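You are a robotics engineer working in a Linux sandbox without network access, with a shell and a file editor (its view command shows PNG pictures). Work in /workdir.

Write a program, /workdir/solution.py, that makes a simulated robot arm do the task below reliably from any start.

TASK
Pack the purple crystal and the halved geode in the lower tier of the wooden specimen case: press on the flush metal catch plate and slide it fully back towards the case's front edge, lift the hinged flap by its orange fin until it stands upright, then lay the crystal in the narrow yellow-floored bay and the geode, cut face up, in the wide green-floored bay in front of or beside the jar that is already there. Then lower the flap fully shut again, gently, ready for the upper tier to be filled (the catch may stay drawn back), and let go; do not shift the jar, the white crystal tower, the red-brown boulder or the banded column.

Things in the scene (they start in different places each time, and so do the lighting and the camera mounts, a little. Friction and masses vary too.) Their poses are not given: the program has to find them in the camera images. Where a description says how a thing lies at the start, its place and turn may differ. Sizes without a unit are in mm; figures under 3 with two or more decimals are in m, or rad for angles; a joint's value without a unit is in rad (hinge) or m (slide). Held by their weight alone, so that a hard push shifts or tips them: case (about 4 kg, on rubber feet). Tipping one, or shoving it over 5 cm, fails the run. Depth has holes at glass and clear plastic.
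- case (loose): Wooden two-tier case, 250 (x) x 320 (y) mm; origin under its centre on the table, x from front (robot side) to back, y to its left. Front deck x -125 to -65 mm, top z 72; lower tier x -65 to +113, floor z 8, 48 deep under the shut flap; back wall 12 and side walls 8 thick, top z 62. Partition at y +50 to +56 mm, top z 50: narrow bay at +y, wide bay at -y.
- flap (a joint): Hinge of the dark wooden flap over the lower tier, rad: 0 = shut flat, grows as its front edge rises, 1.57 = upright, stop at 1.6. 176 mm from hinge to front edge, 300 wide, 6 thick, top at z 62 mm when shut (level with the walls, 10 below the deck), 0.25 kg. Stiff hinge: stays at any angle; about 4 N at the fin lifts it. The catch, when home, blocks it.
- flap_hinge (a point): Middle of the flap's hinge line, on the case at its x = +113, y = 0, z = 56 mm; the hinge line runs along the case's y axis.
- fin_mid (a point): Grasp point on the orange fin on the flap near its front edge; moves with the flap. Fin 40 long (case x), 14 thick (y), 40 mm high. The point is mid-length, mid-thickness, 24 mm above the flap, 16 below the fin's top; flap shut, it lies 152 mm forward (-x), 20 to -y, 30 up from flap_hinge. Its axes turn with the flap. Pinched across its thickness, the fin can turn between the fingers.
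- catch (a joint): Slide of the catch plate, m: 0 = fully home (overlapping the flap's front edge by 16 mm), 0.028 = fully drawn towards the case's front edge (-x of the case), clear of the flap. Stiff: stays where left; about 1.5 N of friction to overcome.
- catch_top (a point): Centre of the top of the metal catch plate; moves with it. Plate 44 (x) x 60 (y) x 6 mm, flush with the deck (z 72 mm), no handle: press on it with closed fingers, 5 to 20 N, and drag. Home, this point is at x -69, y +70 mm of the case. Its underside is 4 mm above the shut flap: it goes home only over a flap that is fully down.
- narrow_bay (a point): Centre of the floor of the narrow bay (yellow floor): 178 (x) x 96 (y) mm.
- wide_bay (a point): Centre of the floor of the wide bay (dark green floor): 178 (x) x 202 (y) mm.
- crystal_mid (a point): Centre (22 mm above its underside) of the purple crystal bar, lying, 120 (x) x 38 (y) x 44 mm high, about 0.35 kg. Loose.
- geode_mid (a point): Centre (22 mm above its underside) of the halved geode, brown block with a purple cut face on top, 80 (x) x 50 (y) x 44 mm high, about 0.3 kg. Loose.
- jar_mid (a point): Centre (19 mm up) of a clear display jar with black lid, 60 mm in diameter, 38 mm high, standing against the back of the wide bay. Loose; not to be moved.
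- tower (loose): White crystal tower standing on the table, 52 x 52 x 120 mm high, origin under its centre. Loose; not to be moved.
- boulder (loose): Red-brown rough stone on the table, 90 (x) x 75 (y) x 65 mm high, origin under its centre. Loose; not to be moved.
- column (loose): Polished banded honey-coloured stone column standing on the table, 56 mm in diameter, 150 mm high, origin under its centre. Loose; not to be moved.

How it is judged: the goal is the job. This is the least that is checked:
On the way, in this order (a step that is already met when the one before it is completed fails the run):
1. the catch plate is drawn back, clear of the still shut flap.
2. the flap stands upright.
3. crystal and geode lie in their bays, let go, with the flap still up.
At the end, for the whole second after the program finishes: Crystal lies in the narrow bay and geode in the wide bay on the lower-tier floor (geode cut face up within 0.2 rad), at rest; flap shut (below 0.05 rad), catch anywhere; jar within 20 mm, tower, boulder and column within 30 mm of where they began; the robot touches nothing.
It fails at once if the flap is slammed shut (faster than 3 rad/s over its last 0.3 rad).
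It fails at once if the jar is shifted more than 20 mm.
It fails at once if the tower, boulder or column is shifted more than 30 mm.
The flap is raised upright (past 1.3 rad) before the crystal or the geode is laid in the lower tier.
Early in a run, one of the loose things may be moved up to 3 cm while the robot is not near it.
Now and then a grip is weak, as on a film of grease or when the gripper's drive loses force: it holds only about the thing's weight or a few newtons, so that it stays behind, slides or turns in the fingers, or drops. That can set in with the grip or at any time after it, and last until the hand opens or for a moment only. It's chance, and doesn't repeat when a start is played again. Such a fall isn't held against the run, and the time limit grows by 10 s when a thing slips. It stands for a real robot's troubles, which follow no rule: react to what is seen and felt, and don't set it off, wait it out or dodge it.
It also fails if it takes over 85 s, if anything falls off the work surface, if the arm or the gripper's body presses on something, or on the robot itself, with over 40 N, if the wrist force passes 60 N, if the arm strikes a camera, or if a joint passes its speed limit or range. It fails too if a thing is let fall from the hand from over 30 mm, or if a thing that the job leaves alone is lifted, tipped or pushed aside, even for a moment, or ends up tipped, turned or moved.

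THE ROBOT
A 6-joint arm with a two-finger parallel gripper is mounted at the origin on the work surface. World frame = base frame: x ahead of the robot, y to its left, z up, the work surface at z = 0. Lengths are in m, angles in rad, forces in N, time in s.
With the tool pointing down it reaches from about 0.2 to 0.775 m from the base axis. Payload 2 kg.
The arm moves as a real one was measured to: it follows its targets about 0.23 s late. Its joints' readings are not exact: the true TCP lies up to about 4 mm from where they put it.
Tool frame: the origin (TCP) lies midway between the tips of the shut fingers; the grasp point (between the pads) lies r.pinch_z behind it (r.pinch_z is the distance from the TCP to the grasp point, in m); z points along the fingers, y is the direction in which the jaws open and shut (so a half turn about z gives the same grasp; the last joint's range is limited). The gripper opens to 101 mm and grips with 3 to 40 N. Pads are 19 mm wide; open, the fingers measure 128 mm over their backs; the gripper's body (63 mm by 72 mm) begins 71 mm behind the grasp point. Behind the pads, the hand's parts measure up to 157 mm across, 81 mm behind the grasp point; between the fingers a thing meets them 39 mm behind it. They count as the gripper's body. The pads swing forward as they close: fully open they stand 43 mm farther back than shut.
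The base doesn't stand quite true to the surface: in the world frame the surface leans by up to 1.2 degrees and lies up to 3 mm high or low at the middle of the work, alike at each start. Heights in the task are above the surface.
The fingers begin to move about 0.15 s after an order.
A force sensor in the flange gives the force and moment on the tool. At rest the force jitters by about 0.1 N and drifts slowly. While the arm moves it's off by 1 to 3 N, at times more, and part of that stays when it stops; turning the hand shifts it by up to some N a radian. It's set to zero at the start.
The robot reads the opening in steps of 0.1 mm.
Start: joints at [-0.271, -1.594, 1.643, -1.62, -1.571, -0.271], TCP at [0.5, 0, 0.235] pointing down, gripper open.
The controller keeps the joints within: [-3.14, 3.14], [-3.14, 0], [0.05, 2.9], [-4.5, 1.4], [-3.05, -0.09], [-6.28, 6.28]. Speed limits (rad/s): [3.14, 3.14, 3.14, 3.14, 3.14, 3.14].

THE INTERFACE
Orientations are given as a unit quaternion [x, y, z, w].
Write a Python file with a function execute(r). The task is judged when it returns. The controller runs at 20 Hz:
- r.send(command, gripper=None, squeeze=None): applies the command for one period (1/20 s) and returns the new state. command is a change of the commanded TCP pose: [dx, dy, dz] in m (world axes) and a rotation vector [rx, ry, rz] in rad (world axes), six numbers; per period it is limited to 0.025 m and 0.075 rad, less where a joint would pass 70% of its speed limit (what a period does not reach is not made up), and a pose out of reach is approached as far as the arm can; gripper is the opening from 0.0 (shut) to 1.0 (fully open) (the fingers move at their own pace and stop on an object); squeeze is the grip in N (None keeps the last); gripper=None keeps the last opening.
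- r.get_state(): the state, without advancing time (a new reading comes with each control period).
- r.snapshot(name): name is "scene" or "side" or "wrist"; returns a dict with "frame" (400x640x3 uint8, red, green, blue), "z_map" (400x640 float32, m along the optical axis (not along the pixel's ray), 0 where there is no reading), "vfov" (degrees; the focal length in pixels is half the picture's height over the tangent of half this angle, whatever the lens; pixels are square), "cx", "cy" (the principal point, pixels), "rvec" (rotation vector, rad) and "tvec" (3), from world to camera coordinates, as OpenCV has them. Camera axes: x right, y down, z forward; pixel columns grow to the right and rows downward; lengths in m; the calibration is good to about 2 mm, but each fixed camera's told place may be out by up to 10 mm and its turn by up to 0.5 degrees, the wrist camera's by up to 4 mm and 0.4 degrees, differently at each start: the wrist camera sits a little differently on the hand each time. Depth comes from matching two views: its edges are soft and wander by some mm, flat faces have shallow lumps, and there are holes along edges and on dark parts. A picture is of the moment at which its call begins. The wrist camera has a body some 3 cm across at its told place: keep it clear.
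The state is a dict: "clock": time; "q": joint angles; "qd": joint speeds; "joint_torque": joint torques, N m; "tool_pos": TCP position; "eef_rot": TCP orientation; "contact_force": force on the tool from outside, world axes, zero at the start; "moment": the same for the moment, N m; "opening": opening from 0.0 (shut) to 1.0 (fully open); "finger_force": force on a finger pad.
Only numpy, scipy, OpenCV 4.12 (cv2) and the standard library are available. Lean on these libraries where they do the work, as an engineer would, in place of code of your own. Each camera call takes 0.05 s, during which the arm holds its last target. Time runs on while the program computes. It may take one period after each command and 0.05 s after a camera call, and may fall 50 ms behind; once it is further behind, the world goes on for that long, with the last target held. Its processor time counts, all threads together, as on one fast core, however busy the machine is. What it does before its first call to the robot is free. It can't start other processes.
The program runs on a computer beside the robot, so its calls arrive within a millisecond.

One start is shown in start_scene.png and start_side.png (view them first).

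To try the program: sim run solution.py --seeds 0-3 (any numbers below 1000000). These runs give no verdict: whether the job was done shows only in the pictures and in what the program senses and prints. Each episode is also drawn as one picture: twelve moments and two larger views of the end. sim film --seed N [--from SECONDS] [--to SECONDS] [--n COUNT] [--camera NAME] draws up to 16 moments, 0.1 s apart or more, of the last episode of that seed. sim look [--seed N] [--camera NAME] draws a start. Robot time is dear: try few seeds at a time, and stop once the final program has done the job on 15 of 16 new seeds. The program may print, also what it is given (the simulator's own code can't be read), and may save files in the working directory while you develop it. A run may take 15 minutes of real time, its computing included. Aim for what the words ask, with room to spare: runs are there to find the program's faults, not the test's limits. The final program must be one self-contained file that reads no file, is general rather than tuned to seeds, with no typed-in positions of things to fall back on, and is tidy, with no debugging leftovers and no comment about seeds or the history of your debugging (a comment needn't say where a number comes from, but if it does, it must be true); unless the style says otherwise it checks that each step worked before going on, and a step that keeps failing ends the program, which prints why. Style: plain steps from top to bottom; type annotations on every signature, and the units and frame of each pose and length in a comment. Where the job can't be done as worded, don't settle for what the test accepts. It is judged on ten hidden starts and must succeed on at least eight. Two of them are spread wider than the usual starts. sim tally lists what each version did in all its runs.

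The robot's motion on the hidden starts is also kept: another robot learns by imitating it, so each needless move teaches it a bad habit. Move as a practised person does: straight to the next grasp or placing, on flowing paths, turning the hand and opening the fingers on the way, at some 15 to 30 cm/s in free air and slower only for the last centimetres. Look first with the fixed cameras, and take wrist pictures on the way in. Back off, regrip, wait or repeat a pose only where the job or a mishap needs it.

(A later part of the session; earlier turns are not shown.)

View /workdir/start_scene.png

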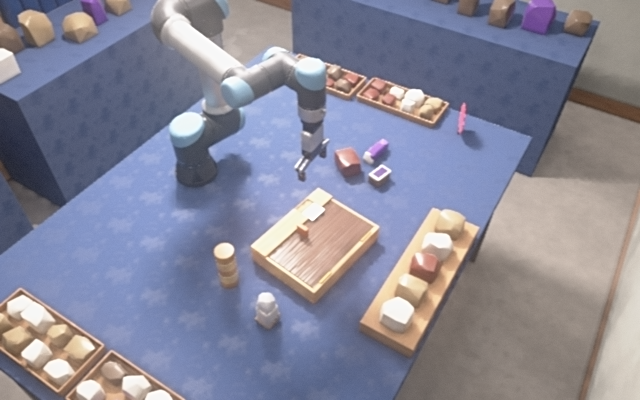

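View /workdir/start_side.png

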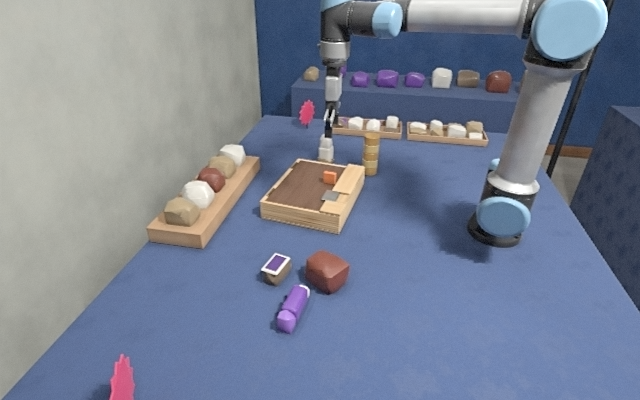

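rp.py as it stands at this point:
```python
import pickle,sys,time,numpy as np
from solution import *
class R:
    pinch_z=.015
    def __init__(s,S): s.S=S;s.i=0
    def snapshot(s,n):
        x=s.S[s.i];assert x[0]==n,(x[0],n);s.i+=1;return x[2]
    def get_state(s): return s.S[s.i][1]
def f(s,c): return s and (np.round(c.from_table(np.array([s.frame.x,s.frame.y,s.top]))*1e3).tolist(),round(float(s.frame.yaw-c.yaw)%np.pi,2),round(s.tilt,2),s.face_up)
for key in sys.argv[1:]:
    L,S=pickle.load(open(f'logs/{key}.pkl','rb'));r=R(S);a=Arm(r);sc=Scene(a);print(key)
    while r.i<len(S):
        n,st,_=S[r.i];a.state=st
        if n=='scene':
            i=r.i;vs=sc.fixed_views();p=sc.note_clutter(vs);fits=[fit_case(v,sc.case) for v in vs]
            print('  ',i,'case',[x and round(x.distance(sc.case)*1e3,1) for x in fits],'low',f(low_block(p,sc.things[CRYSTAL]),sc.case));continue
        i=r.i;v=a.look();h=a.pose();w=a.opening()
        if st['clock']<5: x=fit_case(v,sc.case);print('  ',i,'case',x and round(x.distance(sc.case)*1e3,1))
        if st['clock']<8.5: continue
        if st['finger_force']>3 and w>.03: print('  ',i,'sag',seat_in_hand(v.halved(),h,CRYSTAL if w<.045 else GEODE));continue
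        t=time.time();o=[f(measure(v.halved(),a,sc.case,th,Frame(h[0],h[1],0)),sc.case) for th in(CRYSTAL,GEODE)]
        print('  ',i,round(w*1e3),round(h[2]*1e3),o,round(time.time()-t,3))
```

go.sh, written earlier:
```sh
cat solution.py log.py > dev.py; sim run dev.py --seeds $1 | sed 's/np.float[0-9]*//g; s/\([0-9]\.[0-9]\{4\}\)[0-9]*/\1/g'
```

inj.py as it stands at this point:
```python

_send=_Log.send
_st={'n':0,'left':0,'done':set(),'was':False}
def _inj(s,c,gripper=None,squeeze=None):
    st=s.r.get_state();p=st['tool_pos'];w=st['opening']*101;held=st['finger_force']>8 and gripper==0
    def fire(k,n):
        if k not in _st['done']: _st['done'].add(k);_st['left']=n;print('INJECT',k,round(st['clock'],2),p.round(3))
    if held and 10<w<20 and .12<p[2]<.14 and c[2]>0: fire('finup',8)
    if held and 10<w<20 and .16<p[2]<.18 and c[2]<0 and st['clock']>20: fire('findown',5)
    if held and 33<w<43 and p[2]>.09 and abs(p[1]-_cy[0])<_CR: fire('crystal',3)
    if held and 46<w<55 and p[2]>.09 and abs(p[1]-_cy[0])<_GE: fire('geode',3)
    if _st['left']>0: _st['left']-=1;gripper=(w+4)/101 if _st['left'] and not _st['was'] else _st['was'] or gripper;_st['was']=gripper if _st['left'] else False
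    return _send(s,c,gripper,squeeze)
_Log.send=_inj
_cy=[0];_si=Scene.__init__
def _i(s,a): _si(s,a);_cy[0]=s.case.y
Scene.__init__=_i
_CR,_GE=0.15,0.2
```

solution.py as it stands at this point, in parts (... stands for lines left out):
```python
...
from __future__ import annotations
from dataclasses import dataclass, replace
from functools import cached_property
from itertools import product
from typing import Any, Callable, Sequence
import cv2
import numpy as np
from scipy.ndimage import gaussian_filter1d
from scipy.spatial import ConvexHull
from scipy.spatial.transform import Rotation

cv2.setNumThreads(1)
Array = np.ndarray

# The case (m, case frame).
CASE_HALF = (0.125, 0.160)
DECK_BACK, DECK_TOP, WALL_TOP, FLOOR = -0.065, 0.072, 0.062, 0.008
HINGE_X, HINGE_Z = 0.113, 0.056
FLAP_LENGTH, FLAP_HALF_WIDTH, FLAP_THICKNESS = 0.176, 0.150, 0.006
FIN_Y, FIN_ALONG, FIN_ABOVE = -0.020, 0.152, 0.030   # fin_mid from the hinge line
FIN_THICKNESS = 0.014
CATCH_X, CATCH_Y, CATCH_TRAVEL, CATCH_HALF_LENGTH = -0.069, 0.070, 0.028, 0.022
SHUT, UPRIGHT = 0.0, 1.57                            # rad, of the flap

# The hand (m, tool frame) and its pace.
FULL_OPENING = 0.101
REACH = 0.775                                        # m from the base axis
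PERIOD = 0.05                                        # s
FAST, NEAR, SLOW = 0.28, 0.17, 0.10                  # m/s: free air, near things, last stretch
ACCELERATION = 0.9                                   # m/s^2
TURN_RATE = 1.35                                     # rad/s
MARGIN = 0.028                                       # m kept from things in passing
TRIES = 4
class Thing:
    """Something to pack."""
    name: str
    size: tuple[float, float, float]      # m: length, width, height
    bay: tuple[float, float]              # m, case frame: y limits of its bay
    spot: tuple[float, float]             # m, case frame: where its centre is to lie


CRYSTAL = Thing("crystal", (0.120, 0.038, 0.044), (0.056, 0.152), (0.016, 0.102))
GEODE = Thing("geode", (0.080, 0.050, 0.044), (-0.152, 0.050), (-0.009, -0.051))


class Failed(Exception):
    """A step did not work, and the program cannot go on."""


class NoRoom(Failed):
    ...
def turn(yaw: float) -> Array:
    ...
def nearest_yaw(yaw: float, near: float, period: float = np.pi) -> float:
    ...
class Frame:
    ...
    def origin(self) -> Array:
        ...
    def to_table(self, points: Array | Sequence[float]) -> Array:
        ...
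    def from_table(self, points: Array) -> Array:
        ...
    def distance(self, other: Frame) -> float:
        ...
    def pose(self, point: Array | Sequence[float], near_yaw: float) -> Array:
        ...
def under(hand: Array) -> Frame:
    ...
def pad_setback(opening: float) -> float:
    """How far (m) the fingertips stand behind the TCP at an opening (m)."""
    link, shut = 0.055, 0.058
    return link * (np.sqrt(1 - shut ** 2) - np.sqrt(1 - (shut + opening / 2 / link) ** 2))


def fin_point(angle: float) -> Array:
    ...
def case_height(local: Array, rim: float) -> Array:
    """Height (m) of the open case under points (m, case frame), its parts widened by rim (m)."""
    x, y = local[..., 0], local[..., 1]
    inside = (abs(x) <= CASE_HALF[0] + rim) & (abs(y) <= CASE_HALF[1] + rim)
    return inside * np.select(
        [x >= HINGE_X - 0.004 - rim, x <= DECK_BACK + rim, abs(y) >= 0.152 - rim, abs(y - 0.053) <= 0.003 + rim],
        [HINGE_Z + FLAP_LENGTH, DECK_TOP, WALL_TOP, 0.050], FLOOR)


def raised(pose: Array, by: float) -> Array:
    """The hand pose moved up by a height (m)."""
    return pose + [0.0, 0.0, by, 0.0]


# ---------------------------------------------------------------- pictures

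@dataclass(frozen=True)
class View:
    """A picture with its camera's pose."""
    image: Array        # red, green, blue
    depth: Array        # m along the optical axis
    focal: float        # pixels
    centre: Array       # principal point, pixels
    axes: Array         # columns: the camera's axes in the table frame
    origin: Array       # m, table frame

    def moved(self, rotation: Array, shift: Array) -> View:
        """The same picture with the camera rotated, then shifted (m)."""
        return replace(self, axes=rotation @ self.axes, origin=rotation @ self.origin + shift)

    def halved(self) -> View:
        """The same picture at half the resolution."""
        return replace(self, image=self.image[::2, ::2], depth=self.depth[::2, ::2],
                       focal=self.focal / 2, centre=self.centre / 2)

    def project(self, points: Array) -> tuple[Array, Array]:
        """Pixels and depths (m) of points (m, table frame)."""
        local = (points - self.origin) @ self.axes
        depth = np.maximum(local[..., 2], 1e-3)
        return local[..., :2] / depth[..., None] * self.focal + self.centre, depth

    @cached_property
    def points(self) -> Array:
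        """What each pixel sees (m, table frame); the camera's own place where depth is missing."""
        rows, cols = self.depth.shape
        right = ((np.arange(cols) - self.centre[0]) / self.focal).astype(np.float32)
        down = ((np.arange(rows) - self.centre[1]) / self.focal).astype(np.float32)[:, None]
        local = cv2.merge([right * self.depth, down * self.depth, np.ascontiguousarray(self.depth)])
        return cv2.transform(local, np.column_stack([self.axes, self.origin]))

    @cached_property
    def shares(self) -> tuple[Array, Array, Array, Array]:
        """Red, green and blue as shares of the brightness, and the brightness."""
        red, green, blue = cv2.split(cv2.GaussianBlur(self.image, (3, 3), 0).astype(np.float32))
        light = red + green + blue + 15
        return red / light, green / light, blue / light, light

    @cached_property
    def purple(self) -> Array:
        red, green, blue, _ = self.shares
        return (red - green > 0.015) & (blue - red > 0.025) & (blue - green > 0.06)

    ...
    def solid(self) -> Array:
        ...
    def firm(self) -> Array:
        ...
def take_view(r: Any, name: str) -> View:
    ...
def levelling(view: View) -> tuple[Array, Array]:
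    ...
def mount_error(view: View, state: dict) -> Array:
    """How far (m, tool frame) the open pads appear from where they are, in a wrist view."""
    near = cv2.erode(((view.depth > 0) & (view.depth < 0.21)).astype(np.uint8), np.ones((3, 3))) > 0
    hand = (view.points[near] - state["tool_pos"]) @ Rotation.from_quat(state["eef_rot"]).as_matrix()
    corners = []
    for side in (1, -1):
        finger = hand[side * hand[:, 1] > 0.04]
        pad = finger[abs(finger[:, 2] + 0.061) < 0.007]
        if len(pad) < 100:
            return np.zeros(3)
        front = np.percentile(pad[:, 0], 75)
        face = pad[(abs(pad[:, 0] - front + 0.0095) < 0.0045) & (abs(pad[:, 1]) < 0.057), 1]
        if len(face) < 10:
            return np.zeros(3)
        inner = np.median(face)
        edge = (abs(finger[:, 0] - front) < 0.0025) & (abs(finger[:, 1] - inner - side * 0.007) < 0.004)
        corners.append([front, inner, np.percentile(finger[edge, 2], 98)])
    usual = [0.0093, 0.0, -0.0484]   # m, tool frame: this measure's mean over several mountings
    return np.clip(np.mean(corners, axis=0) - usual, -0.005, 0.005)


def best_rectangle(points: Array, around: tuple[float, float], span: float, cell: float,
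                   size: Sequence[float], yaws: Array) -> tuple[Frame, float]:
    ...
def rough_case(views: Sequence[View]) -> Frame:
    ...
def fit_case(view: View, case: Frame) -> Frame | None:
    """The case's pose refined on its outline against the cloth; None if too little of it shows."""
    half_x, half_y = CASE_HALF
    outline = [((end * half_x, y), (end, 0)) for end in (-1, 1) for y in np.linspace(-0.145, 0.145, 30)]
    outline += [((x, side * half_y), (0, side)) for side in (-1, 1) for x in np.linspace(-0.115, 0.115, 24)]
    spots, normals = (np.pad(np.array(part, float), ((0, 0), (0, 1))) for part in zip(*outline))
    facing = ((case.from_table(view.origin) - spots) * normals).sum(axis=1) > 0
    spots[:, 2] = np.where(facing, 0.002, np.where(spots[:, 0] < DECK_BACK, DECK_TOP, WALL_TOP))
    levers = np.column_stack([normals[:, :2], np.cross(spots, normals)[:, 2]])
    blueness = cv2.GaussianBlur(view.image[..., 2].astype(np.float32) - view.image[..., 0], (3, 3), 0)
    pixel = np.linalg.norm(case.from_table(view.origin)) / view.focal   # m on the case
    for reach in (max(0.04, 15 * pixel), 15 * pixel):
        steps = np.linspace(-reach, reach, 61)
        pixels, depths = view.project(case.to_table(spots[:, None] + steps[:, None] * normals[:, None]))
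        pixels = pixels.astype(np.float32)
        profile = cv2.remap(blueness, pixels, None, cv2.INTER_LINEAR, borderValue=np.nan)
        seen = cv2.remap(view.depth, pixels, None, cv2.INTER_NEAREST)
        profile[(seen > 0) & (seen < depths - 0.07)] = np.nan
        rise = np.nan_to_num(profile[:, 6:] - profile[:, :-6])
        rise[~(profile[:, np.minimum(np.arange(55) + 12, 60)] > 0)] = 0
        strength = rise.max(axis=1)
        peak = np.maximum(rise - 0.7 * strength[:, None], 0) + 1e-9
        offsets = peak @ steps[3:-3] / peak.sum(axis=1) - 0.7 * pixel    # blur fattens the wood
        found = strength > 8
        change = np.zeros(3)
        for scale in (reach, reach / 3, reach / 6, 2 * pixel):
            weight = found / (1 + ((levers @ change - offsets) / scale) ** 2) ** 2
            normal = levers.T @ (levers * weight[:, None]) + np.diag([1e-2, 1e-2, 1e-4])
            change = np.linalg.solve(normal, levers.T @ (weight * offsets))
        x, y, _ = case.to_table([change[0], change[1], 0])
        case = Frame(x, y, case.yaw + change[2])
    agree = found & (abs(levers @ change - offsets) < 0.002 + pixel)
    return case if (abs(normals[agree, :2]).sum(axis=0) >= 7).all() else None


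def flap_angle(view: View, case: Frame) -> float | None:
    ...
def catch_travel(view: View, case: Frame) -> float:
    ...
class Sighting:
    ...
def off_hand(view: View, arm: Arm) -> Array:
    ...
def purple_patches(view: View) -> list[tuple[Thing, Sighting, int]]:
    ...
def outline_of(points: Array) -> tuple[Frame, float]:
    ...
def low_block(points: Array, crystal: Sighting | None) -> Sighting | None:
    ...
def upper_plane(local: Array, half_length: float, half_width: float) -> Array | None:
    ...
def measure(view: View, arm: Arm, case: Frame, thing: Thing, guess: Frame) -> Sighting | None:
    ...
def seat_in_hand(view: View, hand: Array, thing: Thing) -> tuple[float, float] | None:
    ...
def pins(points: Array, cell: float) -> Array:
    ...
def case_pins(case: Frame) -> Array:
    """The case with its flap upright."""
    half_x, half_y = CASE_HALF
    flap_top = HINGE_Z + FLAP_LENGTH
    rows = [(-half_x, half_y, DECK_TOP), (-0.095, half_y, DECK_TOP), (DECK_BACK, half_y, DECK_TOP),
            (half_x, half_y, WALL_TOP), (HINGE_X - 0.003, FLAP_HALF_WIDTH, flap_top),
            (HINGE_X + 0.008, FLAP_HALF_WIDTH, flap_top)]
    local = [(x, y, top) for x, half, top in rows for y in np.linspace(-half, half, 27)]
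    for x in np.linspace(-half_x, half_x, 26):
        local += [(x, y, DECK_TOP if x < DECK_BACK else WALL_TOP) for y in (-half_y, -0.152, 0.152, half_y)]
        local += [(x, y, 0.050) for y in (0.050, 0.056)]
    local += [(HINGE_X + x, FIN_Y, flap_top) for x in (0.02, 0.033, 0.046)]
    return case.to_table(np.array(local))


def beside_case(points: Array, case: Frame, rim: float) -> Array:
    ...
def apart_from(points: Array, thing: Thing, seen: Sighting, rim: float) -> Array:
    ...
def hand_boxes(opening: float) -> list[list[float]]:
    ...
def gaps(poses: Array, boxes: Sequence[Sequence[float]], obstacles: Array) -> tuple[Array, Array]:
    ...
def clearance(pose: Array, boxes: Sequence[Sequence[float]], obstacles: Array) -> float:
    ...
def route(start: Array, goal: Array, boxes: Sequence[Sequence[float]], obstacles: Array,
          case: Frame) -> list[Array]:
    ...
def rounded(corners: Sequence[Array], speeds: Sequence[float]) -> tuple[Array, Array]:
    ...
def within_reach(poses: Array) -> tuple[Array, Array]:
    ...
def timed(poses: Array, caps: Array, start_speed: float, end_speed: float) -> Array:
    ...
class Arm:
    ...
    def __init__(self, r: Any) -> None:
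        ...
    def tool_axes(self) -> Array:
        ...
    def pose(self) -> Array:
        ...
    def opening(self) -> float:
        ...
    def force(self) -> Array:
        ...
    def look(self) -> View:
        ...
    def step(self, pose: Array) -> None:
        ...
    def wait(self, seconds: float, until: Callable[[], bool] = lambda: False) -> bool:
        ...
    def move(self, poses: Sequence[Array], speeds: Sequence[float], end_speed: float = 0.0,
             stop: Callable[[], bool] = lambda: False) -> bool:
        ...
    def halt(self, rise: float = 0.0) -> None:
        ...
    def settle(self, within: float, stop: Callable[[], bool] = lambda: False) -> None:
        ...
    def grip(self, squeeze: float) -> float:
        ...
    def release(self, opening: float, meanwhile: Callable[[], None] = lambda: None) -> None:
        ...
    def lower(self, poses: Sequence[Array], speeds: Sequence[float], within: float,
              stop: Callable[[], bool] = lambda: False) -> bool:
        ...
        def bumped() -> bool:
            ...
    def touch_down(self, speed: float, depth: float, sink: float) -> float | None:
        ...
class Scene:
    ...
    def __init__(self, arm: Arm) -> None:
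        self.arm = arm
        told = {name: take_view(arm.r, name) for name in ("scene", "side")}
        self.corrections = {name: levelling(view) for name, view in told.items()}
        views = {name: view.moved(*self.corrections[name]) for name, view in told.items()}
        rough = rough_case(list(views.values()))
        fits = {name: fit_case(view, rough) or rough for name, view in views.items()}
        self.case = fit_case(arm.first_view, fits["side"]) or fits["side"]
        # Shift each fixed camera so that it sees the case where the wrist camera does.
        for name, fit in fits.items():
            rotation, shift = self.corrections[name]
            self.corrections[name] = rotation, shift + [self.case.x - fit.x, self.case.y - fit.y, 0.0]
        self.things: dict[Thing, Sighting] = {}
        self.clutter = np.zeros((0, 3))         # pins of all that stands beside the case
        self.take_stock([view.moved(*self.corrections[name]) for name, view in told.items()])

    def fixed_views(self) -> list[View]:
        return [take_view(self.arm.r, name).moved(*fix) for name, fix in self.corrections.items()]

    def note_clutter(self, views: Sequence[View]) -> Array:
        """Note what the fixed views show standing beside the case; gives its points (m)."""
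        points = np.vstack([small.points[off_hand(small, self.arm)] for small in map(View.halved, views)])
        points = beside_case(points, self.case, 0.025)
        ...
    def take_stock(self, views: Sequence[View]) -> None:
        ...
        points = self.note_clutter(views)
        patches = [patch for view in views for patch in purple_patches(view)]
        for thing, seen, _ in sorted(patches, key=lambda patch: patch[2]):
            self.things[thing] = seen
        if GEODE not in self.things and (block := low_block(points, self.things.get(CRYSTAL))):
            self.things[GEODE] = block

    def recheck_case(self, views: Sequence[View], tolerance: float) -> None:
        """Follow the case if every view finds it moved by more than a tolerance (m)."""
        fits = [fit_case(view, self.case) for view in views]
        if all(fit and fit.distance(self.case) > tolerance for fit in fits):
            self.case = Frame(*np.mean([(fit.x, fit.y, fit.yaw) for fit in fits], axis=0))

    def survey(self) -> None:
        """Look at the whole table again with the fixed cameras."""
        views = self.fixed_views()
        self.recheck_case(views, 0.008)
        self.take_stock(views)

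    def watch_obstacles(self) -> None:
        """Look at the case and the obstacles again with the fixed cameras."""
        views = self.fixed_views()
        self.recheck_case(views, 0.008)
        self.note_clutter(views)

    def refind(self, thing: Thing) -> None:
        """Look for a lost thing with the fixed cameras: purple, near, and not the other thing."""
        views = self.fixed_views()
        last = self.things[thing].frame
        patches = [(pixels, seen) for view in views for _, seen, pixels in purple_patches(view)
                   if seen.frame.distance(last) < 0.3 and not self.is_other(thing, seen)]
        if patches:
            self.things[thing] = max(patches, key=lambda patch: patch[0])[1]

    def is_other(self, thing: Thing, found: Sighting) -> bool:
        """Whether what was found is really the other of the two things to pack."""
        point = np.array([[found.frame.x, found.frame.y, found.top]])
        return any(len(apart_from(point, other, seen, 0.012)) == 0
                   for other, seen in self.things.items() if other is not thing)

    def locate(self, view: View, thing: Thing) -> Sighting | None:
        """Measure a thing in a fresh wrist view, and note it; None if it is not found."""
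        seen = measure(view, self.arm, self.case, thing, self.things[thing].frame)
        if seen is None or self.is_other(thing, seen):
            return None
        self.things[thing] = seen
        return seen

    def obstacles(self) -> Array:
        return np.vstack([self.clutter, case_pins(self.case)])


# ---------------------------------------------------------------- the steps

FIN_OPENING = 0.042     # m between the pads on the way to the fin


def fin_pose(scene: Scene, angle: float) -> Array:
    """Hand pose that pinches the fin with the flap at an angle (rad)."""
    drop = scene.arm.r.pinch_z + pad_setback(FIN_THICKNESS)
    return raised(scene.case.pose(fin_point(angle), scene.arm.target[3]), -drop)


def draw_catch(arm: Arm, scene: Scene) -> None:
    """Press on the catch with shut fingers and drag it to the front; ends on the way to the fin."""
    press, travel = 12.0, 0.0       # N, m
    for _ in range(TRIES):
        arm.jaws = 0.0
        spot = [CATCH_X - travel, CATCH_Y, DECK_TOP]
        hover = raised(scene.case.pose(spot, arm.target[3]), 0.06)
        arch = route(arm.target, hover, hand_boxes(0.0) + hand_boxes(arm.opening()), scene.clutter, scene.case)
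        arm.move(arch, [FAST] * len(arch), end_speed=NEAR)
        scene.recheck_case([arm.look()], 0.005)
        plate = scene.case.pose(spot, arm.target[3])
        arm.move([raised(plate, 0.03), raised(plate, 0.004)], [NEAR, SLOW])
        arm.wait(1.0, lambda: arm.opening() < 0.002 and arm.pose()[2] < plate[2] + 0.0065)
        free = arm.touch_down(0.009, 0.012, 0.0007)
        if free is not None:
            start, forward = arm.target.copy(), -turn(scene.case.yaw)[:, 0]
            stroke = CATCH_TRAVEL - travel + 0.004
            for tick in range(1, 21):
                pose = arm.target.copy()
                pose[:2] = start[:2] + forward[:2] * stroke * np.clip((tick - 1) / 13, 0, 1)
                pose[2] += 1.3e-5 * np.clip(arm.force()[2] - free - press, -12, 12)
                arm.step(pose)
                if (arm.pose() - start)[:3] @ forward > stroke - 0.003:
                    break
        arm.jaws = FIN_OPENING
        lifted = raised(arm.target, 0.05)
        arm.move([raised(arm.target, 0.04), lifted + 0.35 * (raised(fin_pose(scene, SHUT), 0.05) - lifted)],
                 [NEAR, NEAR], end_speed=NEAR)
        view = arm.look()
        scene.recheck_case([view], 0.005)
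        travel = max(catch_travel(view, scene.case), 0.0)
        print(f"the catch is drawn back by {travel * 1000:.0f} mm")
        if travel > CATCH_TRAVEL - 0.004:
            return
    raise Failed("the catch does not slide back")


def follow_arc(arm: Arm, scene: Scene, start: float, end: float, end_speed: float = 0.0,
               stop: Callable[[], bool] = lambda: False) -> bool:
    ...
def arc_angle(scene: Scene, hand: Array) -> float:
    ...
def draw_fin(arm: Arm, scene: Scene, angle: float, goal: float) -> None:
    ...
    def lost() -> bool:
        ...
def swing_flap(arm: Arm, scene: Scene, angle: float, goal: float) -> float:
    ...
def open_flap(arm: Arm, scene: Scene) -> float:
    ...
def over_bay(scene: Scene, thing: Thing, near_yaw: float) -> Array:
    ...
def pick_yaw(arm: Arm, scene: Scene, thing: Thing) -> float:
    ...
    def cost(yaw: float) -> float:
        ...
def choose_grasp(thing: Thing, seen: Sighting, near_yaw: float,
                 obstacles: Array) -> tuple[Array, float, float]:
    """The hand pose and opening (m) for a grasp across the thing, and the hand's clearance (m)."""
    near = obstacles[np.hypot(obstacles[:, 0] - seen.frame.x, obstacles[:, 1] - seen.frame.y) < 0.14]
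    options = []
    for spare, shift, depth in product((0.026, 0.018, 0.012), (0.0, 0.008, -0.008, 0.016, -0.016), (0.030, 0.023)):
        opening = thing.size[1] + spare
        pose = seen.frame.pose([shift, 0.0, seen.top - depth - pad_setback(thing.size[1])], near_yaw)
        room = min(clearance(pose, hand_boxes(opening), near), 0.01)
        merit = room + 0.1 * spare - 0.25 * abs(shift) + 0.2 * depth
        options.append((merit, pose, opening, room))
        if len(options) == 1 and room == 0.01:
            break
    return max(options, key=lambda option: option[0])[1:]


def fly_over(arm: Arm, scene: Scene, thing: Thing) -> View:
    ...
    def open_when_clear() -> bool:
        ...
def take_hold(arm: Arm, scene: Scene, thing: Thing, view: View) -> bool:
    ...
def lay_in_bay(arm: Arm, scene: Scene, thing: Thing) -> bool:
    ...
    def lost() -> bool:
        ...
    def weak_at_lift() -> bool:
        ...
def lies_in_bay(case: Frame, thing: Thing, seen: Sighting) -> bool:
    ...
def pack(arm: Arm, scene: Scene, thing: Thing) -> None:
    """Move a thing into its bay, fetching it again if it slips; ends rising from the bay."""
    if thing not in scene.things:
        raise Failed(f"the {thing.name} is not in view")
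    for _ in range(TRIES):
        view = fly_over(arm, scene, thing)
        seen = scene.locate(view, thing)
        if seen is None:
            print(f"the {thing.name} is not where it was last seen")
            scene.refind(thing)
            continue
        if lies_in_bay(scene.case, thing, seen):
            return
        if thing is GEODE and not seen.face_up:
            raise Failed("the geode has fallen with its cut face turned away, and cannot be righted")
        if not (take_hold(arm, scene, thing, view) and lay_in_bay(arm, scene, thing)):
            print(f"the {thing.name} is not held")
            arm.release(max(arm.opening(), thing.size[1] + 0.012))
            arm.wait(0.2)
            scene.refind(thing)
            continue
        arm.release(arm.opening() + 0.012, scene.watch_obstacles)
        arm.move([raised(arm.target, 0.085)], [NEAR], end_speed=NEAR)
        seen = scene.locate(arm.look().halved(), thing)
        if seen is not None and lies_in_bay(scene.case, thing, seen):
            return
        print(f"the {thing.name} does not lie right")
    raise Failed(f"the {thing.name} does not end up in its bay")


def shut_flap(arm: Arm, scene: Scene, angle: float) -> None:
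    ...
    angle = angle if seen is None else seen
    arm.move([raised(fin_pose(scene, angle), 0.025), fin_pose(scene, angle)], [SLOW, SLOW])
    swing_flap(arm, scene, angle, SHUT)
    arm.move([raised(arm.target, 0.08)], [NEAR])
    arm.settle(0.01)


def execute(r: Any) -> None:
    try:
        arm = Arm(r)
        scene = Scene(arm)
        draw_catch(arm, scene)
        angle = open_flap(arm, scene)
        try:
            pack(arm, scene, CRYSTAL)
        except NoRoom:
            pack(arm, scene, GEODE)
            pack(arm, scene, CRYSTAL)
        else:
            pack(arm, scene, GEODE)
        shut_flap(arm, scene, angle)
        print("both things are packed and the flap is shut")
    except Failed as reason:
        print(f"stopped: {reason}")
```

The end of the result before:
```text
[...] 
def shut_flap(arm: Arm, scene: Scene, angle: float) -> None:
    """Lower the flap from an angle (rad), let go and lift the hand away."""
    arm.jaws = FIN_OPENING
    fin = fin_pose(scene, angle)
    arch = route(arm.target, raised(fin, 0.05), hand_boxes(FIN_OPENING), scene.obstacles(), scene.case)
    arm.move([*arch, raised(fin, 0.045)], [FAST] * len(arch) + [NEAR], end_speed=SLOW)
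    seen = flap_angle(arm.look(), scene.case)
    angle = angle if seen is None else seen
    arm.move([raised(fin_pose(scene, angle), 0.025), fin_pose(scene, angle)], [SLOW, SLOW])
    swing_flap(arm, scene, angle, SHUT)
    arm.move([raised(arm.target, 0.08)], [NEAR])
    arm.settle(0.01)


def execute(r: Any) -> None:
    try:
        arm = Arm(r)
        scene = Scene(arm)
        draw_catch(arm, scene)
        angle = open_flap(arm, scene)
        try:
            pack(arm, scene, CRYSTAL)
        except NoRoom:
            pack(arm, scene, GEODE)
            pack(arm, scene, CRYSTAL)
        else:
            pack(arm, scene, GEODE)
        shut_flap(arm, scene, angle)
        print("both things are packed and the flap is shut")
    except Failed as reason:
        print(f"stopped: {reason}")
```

```bash
cd /workdir; python3 - <<'E'
s=open('solution.py').read()
def rep(a,b,n=1):
    global s
    assert s.count(a)==n,(s.count(a),a)
    s=s.replace(a,b)
def cut(a,b,new):
    global s
    i=s.index(a);j=s.index(b,i) if b else len(s);s=s[:i]+new+s[j:]
cut('        self.case = fit_case(arm.first_view','        self.things: dict','''        self.case = fits["side"]
        for name, fit in fits.items():
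            self.shift_camera(name, self.case.origin() - fit.origin())
        self.anchored = False                   # whether the wrist camera has measured the case
        self.see_case(arm.first_view)
''')
rep('''    def fixed_views(self) -> list[View]:
''','''    def shift_camera(self, name: str, by: Array) -> None:
        """Correct a fixed camera's place by a shift (m, table frame)."""
        rotation, shift = self.corrections[name]
        self.corrections[name] = rotation, shift + by

    def see_case(self, view: View) -> None:
        """Measure the case in a wrist view: first to align the fixed cameras, then in case it moved."""
        fit = fit_case(view, self.case)
        if fit is None or (self.anchored and fit.distance(self.case) < 0.005):
            return
        if not self.anchored:
            for name in self.corrections:
                self.shift_camera(name, fit.origin() - self.case.origin())
        self.case, self.anchored = fit, True

    def fixed_views(self) -> list[View]:
        """A picture from each fixed camera, in the table frame."""
''')
rep('''    def recheck_case(self, views: Sequence[View], tolerance: float) -> None:
        """Follow the case if every view finds it moved by more than a tolerance (m)."""''','''    def recheck_case(self, views: Sequence[View]) -> None:
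        """Follow the case if every fixed view finds it moved by more than 8 mm."""''')
rep("> tolerance for fit","> 0.008 for fit")
rep("self.recheck_case(views, 0.008)","self.recheck_case(views)",2)
rep("scene.recheck_case([arm.look()], 0.005)","scene.see_case(arm.look())")
rep("scene.recheck_case([view], 0.005)","scene.see_case(view)")
cut('        """Look for a lost thing',"    def is_other",'''        """Look for a lost thing with the fixed cameras: purple, not the other thing, and best near."""
        last = self.things[thing].frame
        patches = [((seen.frame.distance(last) < 0.3, pixels), seen) for view in self.fixed_views()
                   for _, seen, pixels in purple_patches(view) if not self.is_other(thing, seen)]
        if patches:
            self.things[thing] = max(patches, key=lambda patch: patch[0])[1]

''')
rep("    def obstacles(self) -> Array:\n",'    def obstacles(self) -> Array:\n        """Pins of the open case and of all that stands beside it."""\n')
rep("    def purple(self) -> Array:\n",'    def purple(self) -> Array:\n        """Pixels of the crystal\'s and the cut face\'s colour."""\n')
rep("    link, shut = 0.055, 0.058\n","    link, shut = 0.055, 0.058     # the finger link's length (m), and the sine of its angle when shut\n")
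rep("this measure's mean over several mountings","what this measures with the camera as told")
rep('''    inside = (abs(x) <= CASE_HALF[0] + rim) & (abs(y) <= CASE_HALF[1] + rim)
    return inside * np.select(
        [x >= HINGE_X - 0.004 - rim, x <= DECK_BACK + rim, abs(y) >= 0.152 - rim, abs(y - 0.053) <= 0.003 + rim],
        [HINGE_Z + FLAP_LENGTH, DECK_TOP, WALL_TOP, 0.050], FLOOR)''','''    inside = (abs(x) <= CASE_HALF[0] + rim) & (abs(y) <= CASE_HALF[1] + rim)
    flap, deck, wall = x >= HINGE_X - 0.004 - rim, x <= DECK_BACK + rim, abs(y) >= WALL_Y - rim
    partition = (y >= PARTITION_Y[0] - rim) & (y <= PARTITION_Y[1] + rim)
    return inside * np.select([flap, deck, wall, partition],
                              [HINGE_Z + FLAP_LENGTH, DECK_TOP, WALL_TOP, PARTITION_TOP], FLOOR)''')
rep("HINGE_X, HINGE_Z = 0.113","WALL_Y, PARTITION_Y, PARTITION_TOP = 0.152, (0.050, 0.056), 0.050\nHINGE_X, HINGE_Z = 0.113")
rep("(0.056, 0.152), (0.016","(PARTITION_Y[1], WALL_Y), (0.016")
rep('''GEODE = Thing("geode", (0.080, 0.050, 0.044), (-0.152, 0.050), (-0.009, -0.051))''','''# The geode goes midway between the deck and the jar, which stands against the back wall.
GEODE = Thing("geode", (0.080, 0.050, 0.044), (-WALL_Y, PARTITION_Y[0]), (-0.009, -0.051))''')
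rep("(-half_y, -0.152, 0.152, half_y)","(-half_y, -WALL_Y, WALL_Y, half_y)")
rep("[(x, y, 0.050) for y in (0.050, 0.056)]","[(x, y, PARTITION_TOP) for y in PARTITION_Y]")
rep("    half_x, half_y = CASE_HALF\n    outline =","    half_x, half_y = CASE_HALF\n    # Spots on the outline (m, case frame): the foot of a side that faces the camera, else its top.\n    outline =")
rep("    for reach in (max(0.04","    # Along each spot's normal find where wood turns to cloth (m), then fit the pose to those offsets.\n    for reach in (max(0.04")
rep("    press, travel = 12.0, 0.0       # N, m\n","    press, travel = 12.0, 0.0       # N on the plate; m by which it is drawn back\n")
rep("        spot = [CATCH_X - travel, CATCH_Y, DECK_TOP]\n","        spot = [CATCH_X - travel, CATCH_Y, DECK_TOP]     # m, case frame\n")
rep("        if free is not None:\n","        if free is not None:\n            # Drag a little past the full stroke (m), holding the pressure steady.\n")
rep("    options = []\n","    options = []\n    # In m: opening beyond its width, shift along its length, fingertips' depth below its top.\n")
rep("def execute(r: Any) -> None:\n",'def execute(r: Any) -> None:\n    """Do the job; a step that keeps failing ends it, with the reason printed."""\n')
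rep('''print("both things are packed and the flap is shut")''','''print("both things are packed and the flap is shut")''')
rep("        if seen is not None and lies_in_bay(scene.case, thing, seen):\n            return\n","        if seen is not None and lies_in_bay(scene.case, thing, seen):\n            return\n")
rep("FIN_OPENING = 0.042     # m between the pads on the way to the fin\n\n\n","")
rep("REACH = 0.775 ","FIN_OPENING = 0.042                                  # between the pads on the way to the fin\nREACH = 0.775 ")
rep("Frames:\n","Unless another is named, places are in the\ntable frame. Frames:\n")
open('solution.py','w').write(s)
E
cat > pp.py <<'E'
import pickle,os,sys
sys.argv=sys.argv[:1]
from rp import *
for k in sorted(os.listdir('logs')):
    L,S=pickle.load(open('logs/'+k,'rb'));r=R(S);a=Arm(r);sc=Scene(a);r.i=1
    print(k,sc.anchored,np.round([sc.case.x,sc.case.y,sc.case.yaw],3),[[(t.name[0],round(float(s.frame.x),2),round(float(s.frame.y),2),n) for t,s,n in purple_patches(v)] for v in sc.fixed_views()])
E
python3 pp.py
sed "s/^_st={'n':0,'left':0,'done':set()/_st={'n':0,'left':0,'done':{'finup','crystal'}/; s/_CR,_GE=.*/_CR,_GE=0.15,0.33/; s/46<w<55 and p\[2\]>.09/46<w<55 and p[2]>.07/; s/fire('geode',3)/fire('geode',6)/" inj.py > inj2.py; cat solution.py log.py inj2.py > devi.py; sim run devi.py --seeds 10 | sed 's/np.float[0-9]*//g'; sh go.sh 14-16
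```

```text
42500.pkl True [ 0.483  0.07  -0.144] [[('g', 0.39, 0.39, 52), ('c', 0.52, 0.42, 368)], [('c', 0.51, 0.43, 671), ('g', 0.39, 0.39, 219)]]
44101.pkl True [ 0.521 -0.079  0.08 ] [[('c', 0.52, 0.42, 223), ('g', 0.41, 0.23, 56)], [('g', 0.41, 0.23, 123), ('c', 0.53, 0.38, 252)]]
44314.pkl True [ 0.512  0.035 -0.076] [[('g', 0.5, 0.34, 30), ('c', 0.39, -0.27, 558)], [('c', 0.38, -0.25, 308), ('g', 0.49, 0.34, 189)]]
45089.pkl True [ 0.587  0.085 -0.146] [[('c', 0.51, -0.24, 379)], [('c', 0.5, -0.23, 301), ('g', 0.42, 0.31, 180)]]
45606.pkl True [ 0.58  -0.045 -0.039] [[('c', 0.43, 0.21, 368), ('g', 0.56, 0.24, 49)], [('g', 0.56, 0.23, 135), ('c', 0.43, 0.23, 777)]]
45618.pkl True [ 0.471  0.058 -0.104] [[('g', 0.49, 0.33, 48), ('c', 0.5, -0.35, 515)], [('c', 0.5, -0.33, 275)]]
45697.pkl True [ 0.553  0.096 -0.07 ] [[('c', 0.37, -0.4, 623)], [('c', 0.36, -0.37, 346), ('g', 0.35, 0.42, 253)]]
45804.pkl True [ 0.557  0.114 -0.081] [[('c', 0.41, 0.42, 264), ('g', 0.53, 0.4, 42)], [('g', 0.53, 0.4, 214), ('c', 0.4, 0.42, 792)]]
45899.pkl True [ 0.546 -0.085 -0.126] [[('g', 0.48, 0.4, 33), ('c', 0.6, 0.38, 358)], [('c', 0.59, 0.4, 771), ('g', 0.47, 0.4, 216)]]
45917.pkl True [ 0.543 -0.018  0.134] [[('g', 0.46, 0.4, 30), ('c', 0.42, 0.2, 308)], [('c', 0.4, 0.22, 718), ('g', 0.46, 0.4, 221)]]
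47561.pkl True [0.555 0.063 0.081] [[('c', 0.47, -0.32, 368)], [('c', 0.48, -0.3, 315), ('g', 0.38, 0.4, 207)]]
49059.pkl True [ 0.557 -0.005 -0.106] [[('c', 0.45, 0.42, 297), ('g', 0.53, -0.41, 94)], [('c', 0.44, 0.44, 932)]]
seed 10: ran (36.1 s)
  peaks (forces smoothed over 0.04 s; joint_speed as a share of its limit): {'wrist_N': 21.58, 'joint_speed': 0.57}
  printed:
      . touch_down (True, 70.3)
    the catch is drawn back by 29 mm
    the flap is at 1.55 rad
      . measure ('crystal', ([-165.0, 421.0], 1.45, 42, 0.04, True))
      . choose_grasp (0.064, 0.01)
      . seat_in_hand [-2.7 11.7]
      . touch_down (True, 17.0)
      . measure ('crystal', ([19.0, 102.0], 3.11, 50, 0.04, True))
      . measure ('geode', ([4.0, -397.0], 0.92, 45, 0.01, True))
      . choose_grasp (0.076, 0.01)
    INJECT geode 21.25 [ 0.525 -0.328  0.152]
    the geode is not held
      . measure ('geode', ([-21.0, -233.0], 0.61, 45, 0.02, True))
      . choose_grasp (0.068, 0.01)
      . seat_in_hand [1.1 8.6]
      . touch_down (True, 15.3)
      . measure ('geode', ([-8.0, -51.0], 3.11, 52, 0.01, True))
    INJECT findown 31.9 [ 0.593 -0.029  0.178]
      . touch_down (True, 61.0)
    the flap is at -0.01 rad
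    both things are packed and the flap is shut
    log 49059
seed 10 drawn, picture: /workdir/pics/film_27_10.png
1 run
seed 14: ran (30.27 s, 0.07 s of it while the program computed)
  peaks (forces smoothed over 0.04 s; joint_speed as a share of its limit): {'wrist_N': 20.75, 'joint_speed': 0.53}
  printed:
      . touch_down (True, 70.8)
    the catch is drawn back by 29 mm
    the flap is at 1.55 rad
      . measure ('crystal', ([-88.0, 346.0], 0.29, 43, 0.03, True))
      . choose_grasp (0.064, 0.01)
      . seat_in_hand [-0.4 10.7]
      . touch_down (True, 16.5)
      . measure ('crystal', ([16.0, 102.0], 0.01, 51, 0.03, True))
      . measure ('geode', ([2.0, 306.0], 0.29, 42, 0.0, True))
      . choose_grasp (0.076, 0.01)
      . seat_in_hand [2.6 8.2]
      . touch_down (True, 14.9)
      . measure ('geode', ([-11.0, -51.0], 0.1, 52, 0.01, True))
      . touch_down (True, 61.2)
    the flap is at -0.01 rad
    both things are packed and the flap is shut
    log 47161
seed 15: ran (32.2 s)
  peaks (forces smoothed over 0.04 s; joint_speed as a share of its limit): {'wrist_N': 17.54, 'joint_speed': 0.5}
  printed:
      . touch_down (True, 71.2)
    the catch is drawn back by 28 mm
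    the flap is at 1.55 rad
      . measure ('crystal', ([-232.0, 285.0], 0.51, 43, 0.03, True))
      . choose_grasp (0.064, 0.01)
      . seat_in_hand [-1.  10.7]
      . touch_down (True, 17.7)
      . measure ('crystal', ([16.0, 102.0], 3.13, 52, 0.02, True))
      . measure ('geode', ([-175.0, 515.0], 0.21, 42, 0.01, True))
      . choose_grasp (0.076, 0.01)
      . seat_in_hand [-0.   7.5]
      . touch_down (True, 15.2)
      . measure ('geode', ([-8.0, -50.0], 0.06, 53, 0.02, True))
      . touch_down (True, 62.8)
    the flap is at -0.00 rad
    both things are packed and the flap is shut
    log 47328
seed 16: ran (31.55 s)
  peaks (forces smoothed over 0.04 s; joint_speed as a share of its limit): {'wrist_N': 23.23, 'joint_speed': 0.52}
  printed:
      . touch_down (True, 69.1)
    the catch is drawn back by 29 mm
    the flap is at 1.55 rad
      . measure ('crystal', ([-64.0, 472.0], 0.16, 44, 0.03, True))
      . choose_grasp (0.064, 0.01)
      . seat_in_hand [-0.7 12. ]
      . touch_down (True, 16.9)
      . measure ('crystal', ([18.0, 102.0], 3.12, 50, 0.03, True))
      . measure ('geode', ([66.0, -236.0], 0.07, 43, 0.01, True))
      . choose_grasp (0.068, 0.01)
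      . seat_in_hand [-1.8  9.3]
      . touch_down (True, 14.3)
      . measure ('geode', ([-7.0, -51.0], 3.12, 50, 0.0, True))
      . touch_down (True, 59.2)
    the flap is at -0.02 rad
    both things are packed and the flap is shut
    log 47953
seed 14 drawn, picture: /workdir/pics/film_30_14.png
seed 15 drawn, picture: /workdir/pics/film_30_15.png
seed 16 drawn, picture: /workdir/pics/film_30_16.png
3 run
```

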